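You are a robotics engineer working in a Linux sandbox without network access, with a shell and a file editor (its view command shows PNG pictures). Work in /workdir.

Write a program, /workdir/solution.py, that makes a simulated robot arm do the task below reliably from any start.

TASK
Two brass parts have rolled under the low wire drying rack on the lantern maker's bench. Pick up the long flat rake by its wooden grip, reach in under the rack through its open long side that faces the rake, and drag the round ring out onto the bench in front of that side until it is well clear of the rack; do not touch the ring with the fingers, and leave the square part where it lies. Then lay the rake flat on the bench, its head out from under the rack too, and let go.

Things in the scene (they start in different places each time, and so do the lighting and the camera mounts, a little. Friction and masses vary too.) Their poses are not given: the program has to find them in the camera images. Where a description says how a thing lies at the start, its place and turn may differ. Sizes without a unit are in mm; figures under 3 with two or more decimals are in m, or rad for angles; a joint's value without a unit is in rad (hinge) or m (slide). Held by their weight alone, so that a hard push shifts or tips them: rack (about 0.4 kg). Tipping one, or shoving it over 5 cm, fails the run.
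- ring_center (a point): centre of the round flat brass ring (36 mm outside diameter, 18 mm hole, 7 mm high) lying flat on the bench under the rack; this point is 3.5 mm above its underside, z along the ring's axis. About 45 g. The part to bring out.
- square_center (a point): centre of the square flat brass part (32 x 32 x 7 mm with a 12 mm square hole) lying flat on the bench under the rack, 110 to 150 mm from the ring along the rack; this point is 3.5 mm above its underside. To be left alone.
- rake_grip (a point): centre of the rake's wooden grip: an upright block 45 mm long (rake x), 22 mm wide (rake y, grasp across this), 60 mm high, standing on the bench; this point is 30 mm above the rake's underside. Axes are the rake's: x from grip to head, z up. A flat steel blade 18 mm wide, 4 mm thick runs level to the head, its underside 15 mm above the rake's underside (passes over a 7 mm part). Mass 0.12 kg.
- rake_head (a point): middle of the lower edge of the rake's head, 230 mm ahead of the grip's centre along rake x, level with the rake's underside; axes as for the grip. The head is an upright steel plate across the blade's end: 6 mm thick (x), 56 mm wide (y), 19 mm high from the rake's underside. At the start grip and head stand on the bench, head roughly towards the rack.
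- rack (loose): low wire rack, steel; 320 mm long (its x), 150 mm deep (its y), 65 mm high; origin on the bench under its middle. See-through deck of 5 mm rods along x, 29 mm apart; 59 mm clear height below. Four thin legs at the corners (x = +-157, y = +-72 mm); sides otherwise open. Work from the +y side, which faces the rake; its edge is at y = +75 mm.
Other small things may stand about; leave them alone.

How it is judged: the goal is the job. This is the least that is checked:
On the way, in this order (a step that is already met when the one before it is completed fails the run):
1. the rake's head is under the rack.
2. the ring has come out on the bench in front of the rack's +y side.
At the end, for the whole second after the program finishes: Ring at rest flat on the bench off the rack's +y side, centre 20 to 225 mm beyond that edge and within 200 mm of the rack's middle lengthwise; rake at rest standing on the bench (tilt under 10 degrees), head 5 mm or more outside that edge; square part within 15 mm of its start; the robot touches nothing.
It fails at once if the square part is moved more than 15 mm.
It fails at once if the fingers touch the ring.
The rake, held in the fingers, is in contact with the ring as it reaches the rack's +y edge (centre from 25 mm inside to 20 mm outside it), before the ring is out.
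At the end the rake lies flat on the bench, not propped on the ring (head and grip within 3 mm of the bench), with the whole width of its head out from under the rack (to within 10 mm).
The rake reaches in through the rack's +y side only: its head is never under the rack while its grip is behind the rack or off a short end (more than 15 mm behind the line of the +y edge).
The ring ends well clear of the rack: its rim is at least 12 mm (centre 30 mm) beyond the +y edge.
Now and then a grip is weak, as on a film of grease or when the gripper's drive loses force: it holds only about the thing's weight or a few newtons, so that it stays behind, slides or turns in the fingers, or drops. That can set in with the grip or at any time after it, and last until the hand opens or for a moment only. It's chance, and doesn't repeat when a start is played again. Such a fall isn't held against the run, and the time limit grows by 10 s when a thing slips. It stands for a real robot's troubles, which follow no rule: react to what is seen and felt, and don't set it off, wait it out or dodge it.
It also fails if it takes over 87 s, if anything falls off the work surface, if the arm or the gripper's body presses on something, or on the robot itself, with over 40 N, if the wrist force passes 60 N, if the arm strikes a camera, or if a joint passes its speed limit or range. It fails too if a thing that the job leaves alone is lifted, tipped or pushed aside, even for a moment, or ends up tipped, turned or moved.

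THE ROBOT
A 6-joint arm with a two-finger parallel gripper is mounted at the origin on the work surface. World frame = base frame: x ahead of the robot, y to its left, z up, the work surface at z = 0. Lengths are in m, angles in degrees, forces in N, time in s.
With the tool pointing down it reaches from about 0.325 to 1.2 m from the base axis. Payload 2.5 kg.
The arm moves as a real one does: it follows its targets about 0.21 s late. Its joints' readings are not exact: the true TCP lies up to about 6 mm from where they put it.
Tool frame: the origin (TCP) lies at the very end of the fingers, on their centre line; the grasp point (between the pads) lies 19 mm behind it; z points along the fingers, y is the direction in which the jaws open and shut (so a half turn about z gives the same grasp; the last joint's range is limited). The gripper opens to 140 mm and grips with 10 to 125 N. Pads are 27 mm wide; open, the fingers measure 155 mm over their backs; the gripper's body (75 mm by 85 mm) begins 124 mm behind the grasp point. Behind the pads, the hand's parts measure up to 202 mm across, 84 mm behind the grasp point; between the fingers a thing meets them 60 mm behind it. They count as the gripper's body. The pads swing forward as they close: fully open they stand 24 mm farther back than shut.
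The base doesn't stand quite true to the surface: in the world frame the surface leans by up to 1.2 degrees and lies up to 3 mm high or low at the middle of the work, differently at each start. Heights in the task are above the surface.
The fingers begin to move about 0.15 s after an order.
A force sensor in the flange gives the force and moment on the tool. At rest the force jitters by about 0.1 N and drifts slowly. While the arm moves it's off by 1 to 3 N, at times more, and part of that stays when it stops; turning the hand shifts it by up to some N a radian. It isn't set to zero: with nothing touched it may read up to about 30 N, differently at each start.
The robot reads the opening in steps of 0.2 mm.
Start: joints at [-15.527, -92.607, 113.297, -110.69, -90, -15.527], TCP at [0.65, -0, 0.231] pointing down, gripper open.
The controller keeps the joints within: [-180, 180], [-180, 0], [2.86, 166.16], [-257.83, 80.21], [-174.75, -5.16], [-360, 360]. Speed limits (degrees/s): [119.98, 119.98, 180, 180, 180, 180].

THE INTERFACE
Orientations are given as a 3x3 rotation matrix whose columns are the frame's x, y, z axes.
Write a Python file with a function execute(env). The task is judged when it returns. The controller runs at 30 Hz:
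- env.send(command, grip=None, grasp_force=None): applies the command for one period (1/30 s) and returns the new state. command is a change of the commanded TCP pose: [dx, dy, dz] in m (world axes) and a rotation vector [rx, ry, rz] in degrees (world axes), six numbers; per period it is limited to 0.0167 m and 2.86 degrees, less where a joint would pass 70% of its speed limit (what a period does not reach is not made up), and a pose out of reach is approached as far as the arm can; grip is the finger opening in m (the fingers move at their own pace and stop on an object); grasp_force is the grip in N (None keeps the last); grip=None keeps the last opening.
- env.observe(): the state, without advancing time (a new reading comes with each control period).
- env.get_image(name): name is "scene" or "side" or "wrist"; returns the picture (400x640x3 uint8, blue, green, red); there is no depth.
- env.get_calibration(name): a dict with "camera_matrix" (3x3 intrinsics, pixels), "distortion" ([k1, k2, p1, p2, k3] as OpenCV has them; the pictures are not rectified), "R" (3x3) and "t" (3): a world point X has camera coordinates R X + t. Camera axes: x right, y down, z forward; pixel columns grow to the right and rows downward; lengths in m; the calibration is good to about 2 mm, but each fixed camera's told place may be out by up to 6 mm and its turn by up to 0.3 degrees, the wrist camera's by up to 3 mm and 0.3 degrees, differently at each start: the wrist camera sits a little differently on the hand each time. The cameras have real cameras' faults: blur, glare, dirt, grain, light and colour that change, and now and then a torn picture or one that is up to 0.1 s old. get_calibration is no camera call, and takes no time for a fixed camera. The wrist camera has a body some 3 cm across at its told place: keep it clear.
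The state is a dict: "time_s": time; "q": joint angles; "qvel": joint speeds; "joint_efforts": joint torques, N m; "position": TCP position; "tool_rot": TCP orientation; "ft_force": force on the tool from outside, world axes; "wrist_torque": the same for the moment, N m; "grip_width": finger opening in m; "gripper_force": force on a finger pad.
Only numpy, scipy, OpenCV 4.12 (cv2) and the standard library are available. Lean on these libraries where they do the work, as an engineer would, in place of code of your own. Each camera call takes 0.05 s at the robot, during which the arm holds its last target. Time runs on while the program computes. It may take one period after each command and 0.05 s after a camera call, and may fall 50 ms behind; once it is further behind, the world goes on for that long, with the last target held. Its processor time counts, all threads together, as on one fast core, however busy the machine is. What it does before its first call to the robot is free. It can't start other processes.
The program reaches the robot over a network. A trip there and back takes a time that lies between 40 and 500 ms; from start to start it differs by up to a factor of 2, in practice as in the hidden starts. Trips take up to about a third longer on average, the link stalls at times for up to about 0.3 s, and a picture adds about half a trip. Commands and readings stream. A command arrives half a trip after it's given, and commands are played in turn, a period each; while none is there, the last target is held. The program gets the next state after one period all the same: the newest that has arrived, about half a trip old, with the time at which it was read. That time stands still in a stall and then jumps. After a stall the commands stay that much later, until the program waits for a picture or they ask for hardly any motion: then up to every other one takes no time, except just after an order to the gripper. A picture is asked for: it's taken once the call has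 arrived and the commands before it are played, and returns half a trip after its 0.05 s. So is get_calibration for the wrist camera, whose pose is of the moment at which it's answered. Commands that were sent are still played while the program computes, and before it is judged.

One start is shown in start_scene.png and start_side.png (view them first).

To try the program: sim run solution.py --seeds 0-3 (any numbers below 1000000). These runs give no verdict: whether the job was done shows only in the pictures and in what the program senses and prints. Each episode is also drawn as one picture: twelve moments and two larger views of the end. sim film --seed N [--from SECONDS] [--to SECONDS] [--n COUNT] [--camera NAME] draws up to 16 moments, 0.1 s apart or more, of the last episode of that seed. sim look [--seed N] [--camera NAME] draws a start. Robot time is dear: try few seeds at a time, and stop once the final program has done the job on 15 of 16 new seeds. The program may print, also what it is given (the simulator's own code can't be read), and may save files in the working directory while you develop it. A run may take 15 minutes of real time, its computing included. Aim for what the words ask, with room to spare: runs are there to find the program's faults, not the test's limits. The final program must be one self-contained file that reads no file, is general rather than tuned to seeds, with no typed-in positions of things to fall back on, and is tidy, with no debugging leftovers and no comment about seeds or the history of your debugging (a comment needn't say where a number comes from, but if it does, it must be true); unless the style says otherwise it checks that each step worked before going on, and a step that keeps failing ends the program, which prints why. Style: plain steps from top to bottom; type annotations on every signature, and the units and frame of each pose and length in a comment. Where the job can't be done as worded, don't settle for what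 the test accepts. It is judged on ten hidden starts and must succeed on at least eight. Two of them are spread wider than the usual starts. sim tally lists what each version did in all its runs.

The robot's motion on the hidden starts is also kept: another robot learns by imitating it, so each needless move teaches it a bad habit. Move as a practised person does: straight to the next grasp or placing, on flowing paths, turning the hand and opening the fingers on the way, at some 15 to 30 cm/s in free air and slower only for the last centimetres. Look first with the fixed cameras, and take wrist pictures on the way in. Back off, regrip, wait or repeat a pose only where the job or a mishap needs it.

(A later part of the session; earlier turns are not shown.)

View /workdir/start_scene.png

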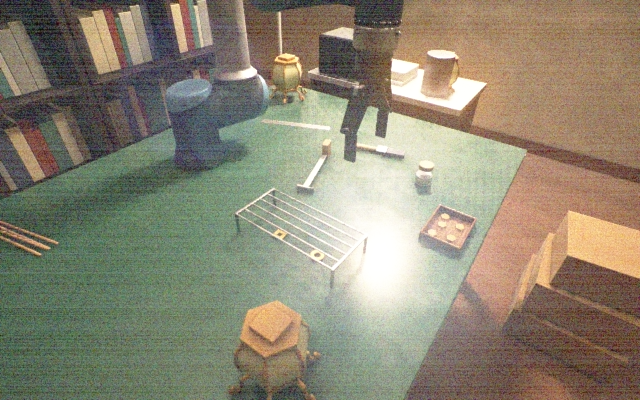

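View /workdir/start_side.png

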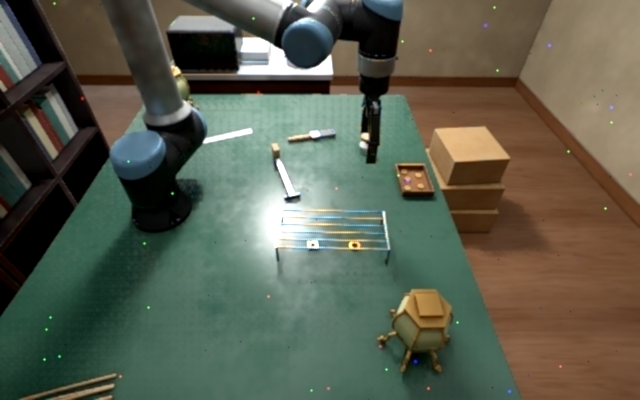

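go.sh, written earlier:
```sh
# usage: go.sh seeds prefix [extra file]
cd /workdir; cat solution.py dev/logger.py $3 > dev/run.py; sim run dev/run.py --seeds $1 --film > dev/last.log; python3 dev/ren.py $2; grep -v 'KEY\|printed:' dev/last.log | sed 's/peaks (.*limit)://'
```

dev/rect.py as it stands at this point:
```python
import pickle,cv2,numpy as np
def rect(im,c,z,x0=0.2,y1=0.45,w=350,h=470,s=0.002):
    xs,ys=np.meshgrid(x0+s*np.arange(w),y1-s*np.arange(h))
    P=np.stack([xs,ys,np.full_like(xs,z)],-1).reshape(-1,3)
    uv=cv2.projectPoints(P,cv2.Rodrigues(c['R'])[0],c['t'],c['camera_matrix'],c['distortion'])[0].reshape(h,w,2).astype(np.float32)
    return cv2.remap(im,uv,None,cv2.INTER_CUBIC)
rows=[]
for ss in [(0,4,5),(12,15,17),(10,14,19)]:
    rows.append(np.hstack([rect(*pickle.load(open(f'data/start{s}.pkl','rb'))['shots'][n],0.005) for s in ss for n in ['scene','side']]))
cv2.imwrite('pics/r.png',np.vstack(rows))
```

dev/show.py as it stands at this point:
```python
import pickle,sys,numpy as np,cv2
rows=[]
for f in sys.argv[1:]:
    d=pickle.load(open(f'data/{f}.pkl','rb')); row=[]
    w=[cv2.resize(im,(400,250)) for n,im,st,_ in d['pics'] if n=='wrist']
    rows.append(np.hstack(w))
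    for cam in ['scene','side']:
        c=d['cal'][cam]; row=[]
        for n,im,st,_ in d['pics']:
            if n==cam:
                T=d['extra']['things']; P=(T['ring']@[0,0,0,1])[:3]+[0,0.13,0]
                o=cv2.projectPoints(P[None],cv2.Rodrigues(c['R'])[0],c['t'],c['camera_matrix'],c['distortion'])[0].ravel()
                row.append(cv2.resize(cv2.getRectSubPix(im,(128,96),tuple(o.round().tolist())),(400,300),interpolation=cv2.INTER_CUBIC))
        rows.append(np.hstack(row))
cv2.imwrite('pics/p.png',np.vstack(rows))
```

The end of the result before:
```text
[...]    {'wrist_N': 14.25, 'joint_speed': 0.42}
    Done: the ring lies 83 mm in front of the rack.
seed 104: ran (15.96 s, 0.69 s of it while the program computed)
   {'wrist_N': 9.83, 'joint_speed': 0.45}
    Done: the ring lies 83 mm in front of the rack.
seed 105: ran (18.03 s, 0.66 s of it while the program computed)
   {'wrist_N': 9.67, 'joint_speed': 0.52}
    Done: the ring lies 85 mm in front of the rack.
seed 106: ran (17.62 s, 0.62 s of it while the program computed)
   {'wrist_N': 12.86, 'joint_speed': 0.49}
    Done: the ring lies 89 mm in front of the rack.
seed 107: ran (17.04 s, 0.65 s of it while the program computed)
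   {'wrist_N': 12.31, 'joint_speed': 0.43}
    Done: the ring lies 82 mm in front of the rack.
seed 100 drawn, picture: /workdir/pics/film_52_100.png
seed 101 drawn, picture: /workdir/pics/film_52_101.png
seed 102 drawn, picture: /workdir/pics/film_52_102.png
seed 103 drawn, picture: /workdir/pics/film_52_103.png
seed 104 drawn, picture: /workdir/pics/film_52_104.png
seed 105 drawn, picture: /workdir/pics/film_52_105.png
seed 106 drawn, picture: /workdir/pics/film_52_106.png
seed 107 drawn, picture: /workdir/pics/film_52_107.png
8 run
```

```bash
cd /workdir; cat > dev/ends.py <<'E'
import cv2,sys,numpy as np
T=[]
for f in sys.argv[1:]:
    im=cv2.imread(f); t=cv2.resize(im[675+120:675+330,600+180:600+440],None,fx=1.9,fy=1.9,interpolation=cv2.INTER_CUBIC); cv2.putText(t,f.split('_')[-1][:-4],(5,20),0,.7,(0,255,255)); T.append(t)
cv2.imwrite('pics/r.png',np.vstack([np.hstack(T[i:i+4]) for i in range(0,len(T),4)]))
E
python3 dev/ends.py pics/film_52_10?.png; bash dev/go.sh 100 c; python3 - <<'E'
import pickle,numpy as np
for f in ['c100','i14','i15']:
    d=pickle.load(open(f'data/{f}.pkl','rb')); L=d['log']
    for n,k in d['marks']:
        if n in('carry','reach'): print(f,n,' '.join('%.0f'%l[2]['gripper_force'] for l in L[k-2:k+60:2]))
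E
```

View /workdir/pics/r.png

```text
seed 100: ran (19.65 s, 0.71 s of it while the program computed)
   {'wrist_N': 10.11, 'joint_speed': 0.34}
    Slip at 6.0 s: the pads press with 43 N at 21 mm.
    Done: the ring lies 75 mm in front of the rack.
    ok(0.58 0.71) | ok(0.52 0.58) | wristfit 0.67 [-10.  -3.] | wristfit 0.65 [0. 0.] | sag(side) -0.042 | contact -1.5 cmd -6.3 | ok(0.52 0.63) | ring(scene) [209.  -0.]
seed 100 drawn, picture: /workdir/pics/film_53_100.png
1 run
c100 carry 0 78 79 79 79 36 34 34 34 33 33 13 9 9 9 9 9 9 9 0 0 0 0 0 0 0 0 0 0 0 0
c100 carry 0 78 78 78 78 78 78 78 78 78 78 78 78 78 78 78 78 78 78 78 78 78 78 78 78 78 78 78 78 78 78
c100 reach 78 78 78 78 78 78 78 78 78 78 78 78 78 78 78 78 78 78 78 78 78 78 78 78 78 78 78 78 78 78 78
i14 carry 0 79 79 79 80 10 6 5 5 5 5 50 8 7 8 9 9 10 10 0 0 0 0 0 0 0 0 0 0 0 0
i14 carry 0 78 79 79 79 79 79 78 78 78 78 78 78 78 78 78 78 78 78 78 78 78 80 80 80 80 80 80 80 80 80
i14 reach 78 80 80 80 80 80 80 80 80 80 80 80 80 80 80 80 79 79 79 79 79 79 79 79 79 79 79 79 79 80 80
i14 reach 2 79 78 79 43 7 6 6 6 6 78 9 8 8 8 10 10 10 0 0 0 0 0 0 0 0 0 0 0 0 0
i14 reach 0 78 78 78 78 78 78 78 78 78 78 78 78 78 78 78 78 78 78 78 78 78 78 78 78 78 78 78 78 78 78
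i15 carry 0 78 79 79 79 79 79 79 78 78 78 78 78 78 78 78 78 78 78 78 78 78 78 78 78 78 78 78 78 78 78
i15 reach 78 78 78 78 78 78 78 78 78 78 78 78 78 78 78 78 78 78 78 78 0 0 0 0 0 0 0 0 0 0 0
i15 reach 0 78 79 79 79 18 16 16 16 16 15 85 9 8 8 8 8 8 8 0 0 0 0 0 0 0 0 0 0 0 0
i15 reach 1 78 78 78 78 78 78 78 78 78 78 78 78 78 78 78 78 78 78 78 78 47 41 41 40 39 39 38 9 8 8
i15 reach 1 78 78 78 78 78 78 78 78 78 78 78 78 78 78 78 78 78 78 78 78 78 78 78 78 78 78 78 78 78 79
```

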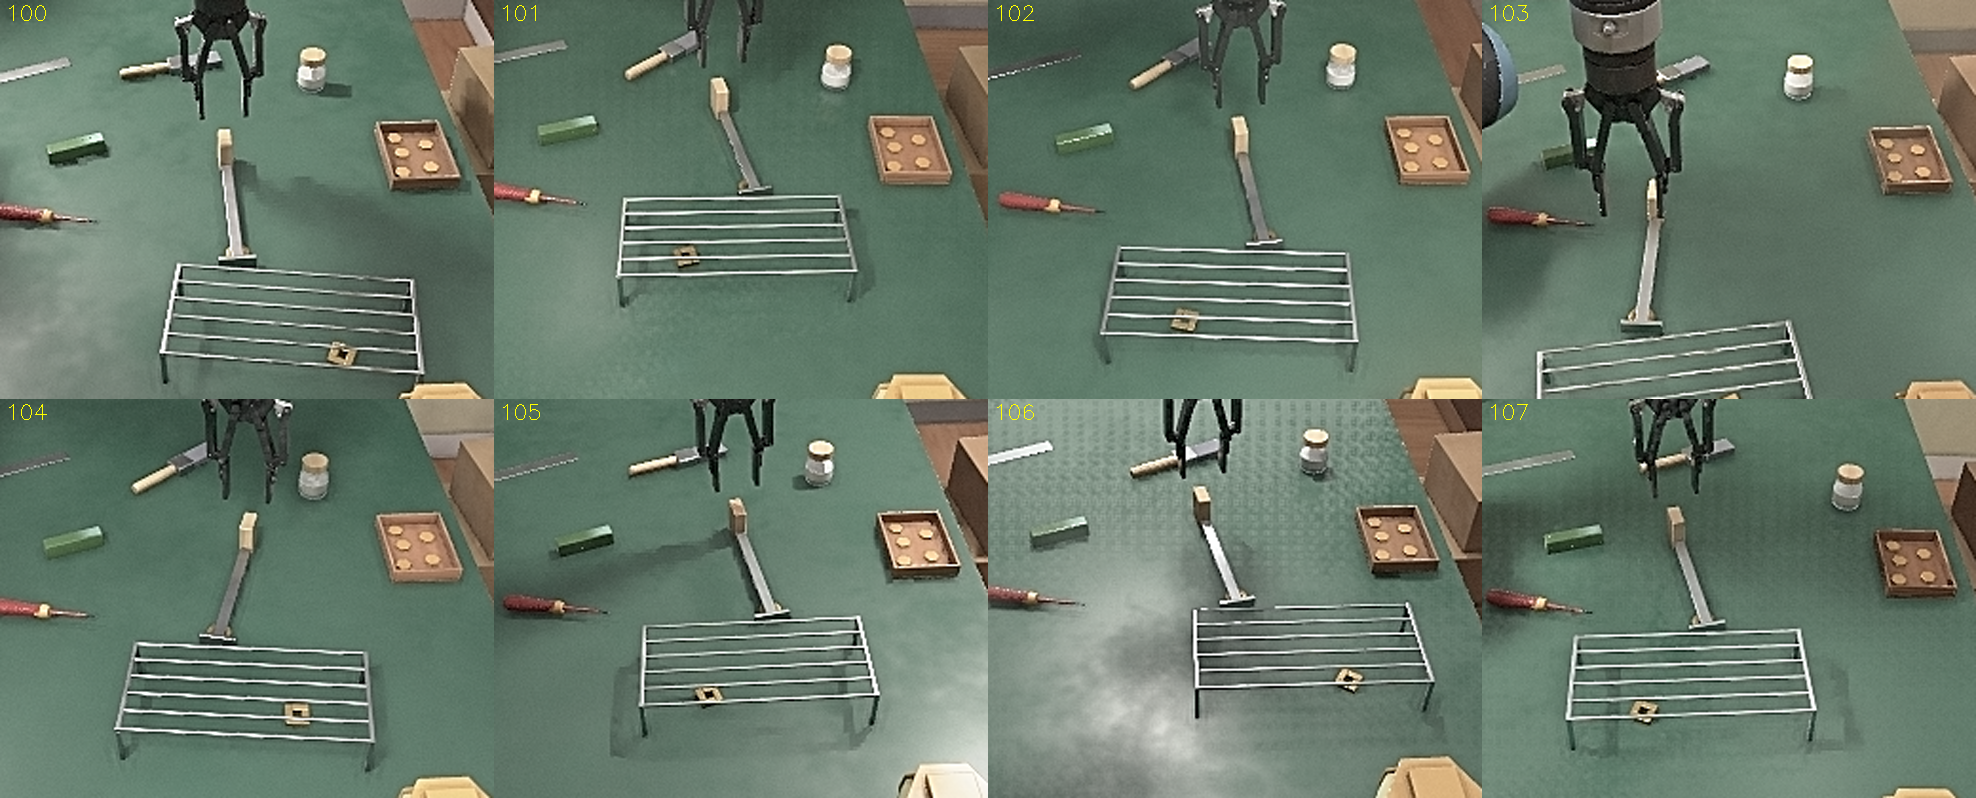

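```bash
cd /workdir; sim run solution.py --seeds 108-115 --film | sed 's/peaks (.*limit)://' | grep -v 'printed:\|drawn'; sed -i 's/675+120:675+330,600+180:600+440/675+110:675+380,600+170:600+460/; s/fx=1.9,fy=1.9/fx=1.7,fy=1.7/' dev/ends.py; python3 dev/ends.py $(ls pics/film_*_10[89].png pics/film_*_11[0-5].png) pics/film_52_103.png pics/film_52_101.png pics/film_52_104.png pics/film_52_106.png; sim tally
```

View /workdir/pics/r.png

```text
seed 108: ran (17.14 s, 0.66 s of it while the program computed)
   {'wrist_N': 9.74, 'joint_speed': 0.48}
    Done: the ring lies 89 mm in front of the rack.
seed 109: ran (17.53 s, 0.71 s of it while the program computed)
   {'wrist_N': 15.97, 'joint_speed': 0.34}
    Done: the ring lies 80 mm in front of the rack.
seed 110: ran (17.52 s, 0.7 s of it while the program computed)
   {'wrist_N': 10.07, 'joint_speed': 0.48}
    Done: the ring lies 79 mm in front of the rack.
seed 111: ran (21.29 s, 0.63 s of it while the program computed)
   {'wrist_N': 24.14, 'joint_speed': 0.49}
    Slip at 7.2 s: the pads press with 56 N at 21 mm.
    Done: the ring lies 83 mm in front of the rack.
seed 112: ran (20.92 s, 0.62 s of it while the program computed)
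   {'wrist_N': 22.74, 'joint_speed': 0.44}
    Slip at 6.8 s: the pads press with 43 N at 21 mm.
    Done: the ring lies 77 mm in front of the rack.
seed 113: ran (17.52 s, 0.69 s of it while the program computed)
   {'wrist_N': 10.24, 'joint_speed': 0.45}
    Done: the ring lies 85 mm in front of the rack.
seed 114: ran (17.73 s, 0.66 s of it while the program computed)
   {'wrist_N': 12.0, 'joint_speed': 0.43}
    Done: the ring lies 81 mm in front of the rack.
seed 115: ran (16.78 s, 0.64 s of it while the program computed)
   {'wrist_N': 14.67, 'joint_speed': 0.41}
    Done: the ring lies 73 mm in front of the rack.
8 run
versions 1-5: 33 runs
version 6, dev/run.py: 1 runs, on seeds 5; peak wrist force 10 N, highest fall 0 mm, largest shift of a thing to be left alone 0 mm
version 7, dev/run.py: 1 runs, on seeds 6; peak wrist force 32 N, highest fall 0 mm, largest shift of a thing to be left alone 0 mm
version 8, dev/run.py: 1 runs, on seeds 7; peak wrist force 12 N, highest fall 0 mm, largest shift of a thing to be left alone 0 mm
version 9, dev/run.py: 1 runs, on seeds 8; peak wrist force 27 N, highest fall 10 mm, largest shift of a thing to be left alone 0 mm
version 10, dev/run.py: 1 runs, on seeds 9; peak wrist force 11 N, highest fall 0 mm, largest shift of a thing to be left alone 0 mm
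version 11, dev/run.py: 1 runs, on seeds 10; peak wrist force 20 N, highest fall 10 mm, largest shift of a thing to be left alone 0 mm
version 12, dev/run.py: 2 runs, on seeds 11-12; peak wrist force 17 N, highest fall 0 mm, largest shift of a thing to be left alone 0 mm
version 13, dev/run.py: 1 runs, on seeds 13; peak wrist force 12 N, highest fall 0 mm, largest shift of a thing to be left alone 0 mm
version 14, dev/run.py: 1 runs, on seeds 14; peak wrist force 23 N, highest fall 0 mm, largest shift of a thing to be left alone 0 mm
version 15, dev/run.py: 1 runs, on seeds 15; peak wrist force 14 N, highest fall 17 mm, largest shift of a thing to be left alone 0 mm
version 16, solution.py as it stands: 16 runs, on seeds 100-115; peak wrist force 26 N, highest fall 0 mm, largest shift of a thing to be left alone 0 mm
version 17, dev/run.py: 1 runs, on seeds 100; peak wrist force 10 N, highest fall 0 mm, largest shift of a thing to be left alone 0 mm
```

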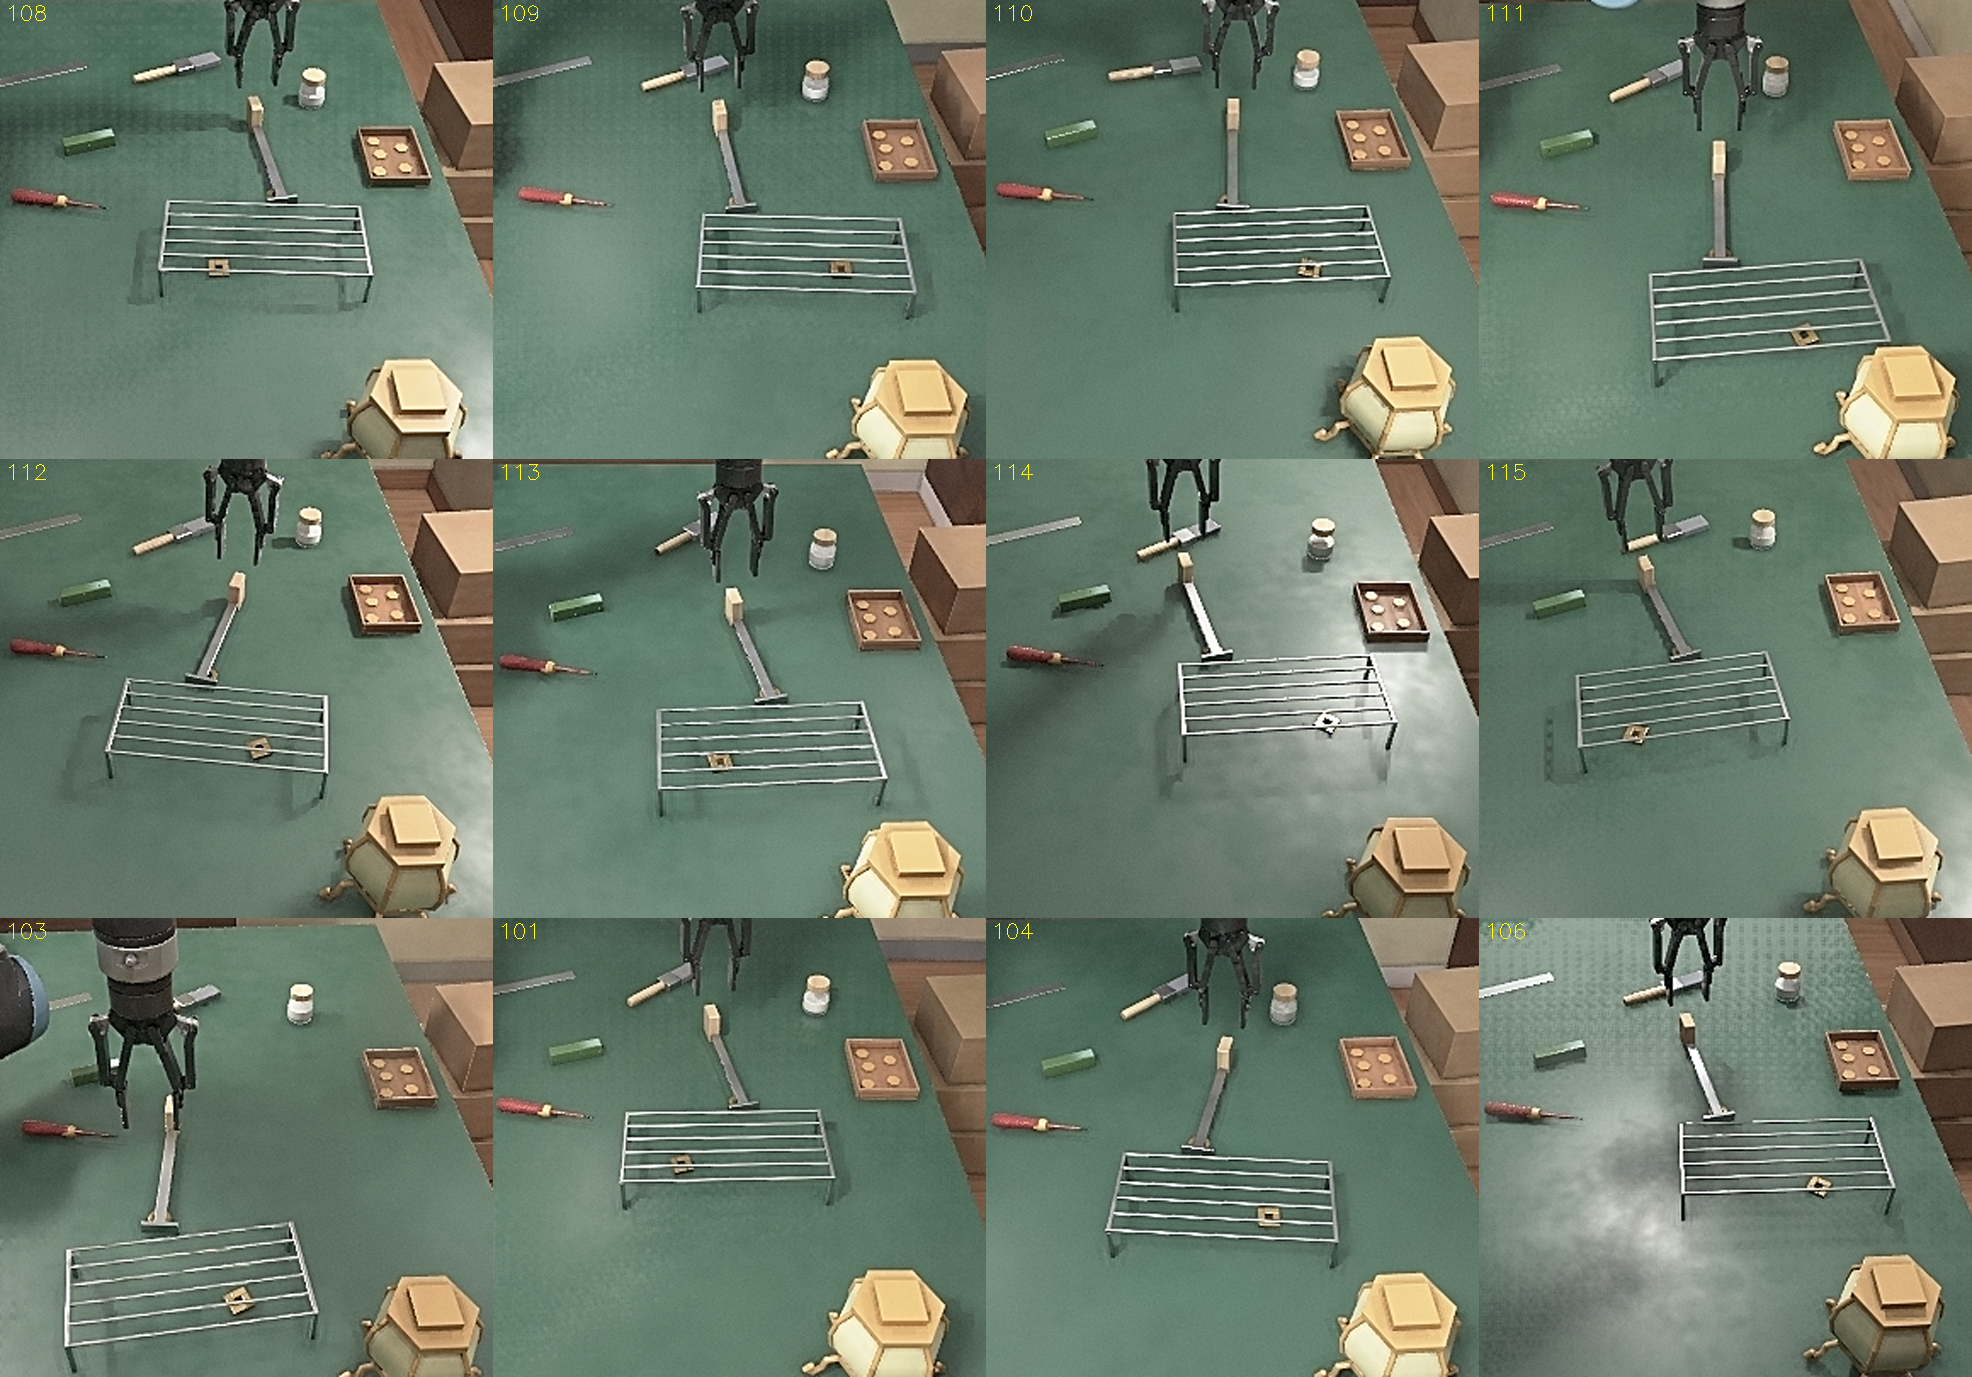

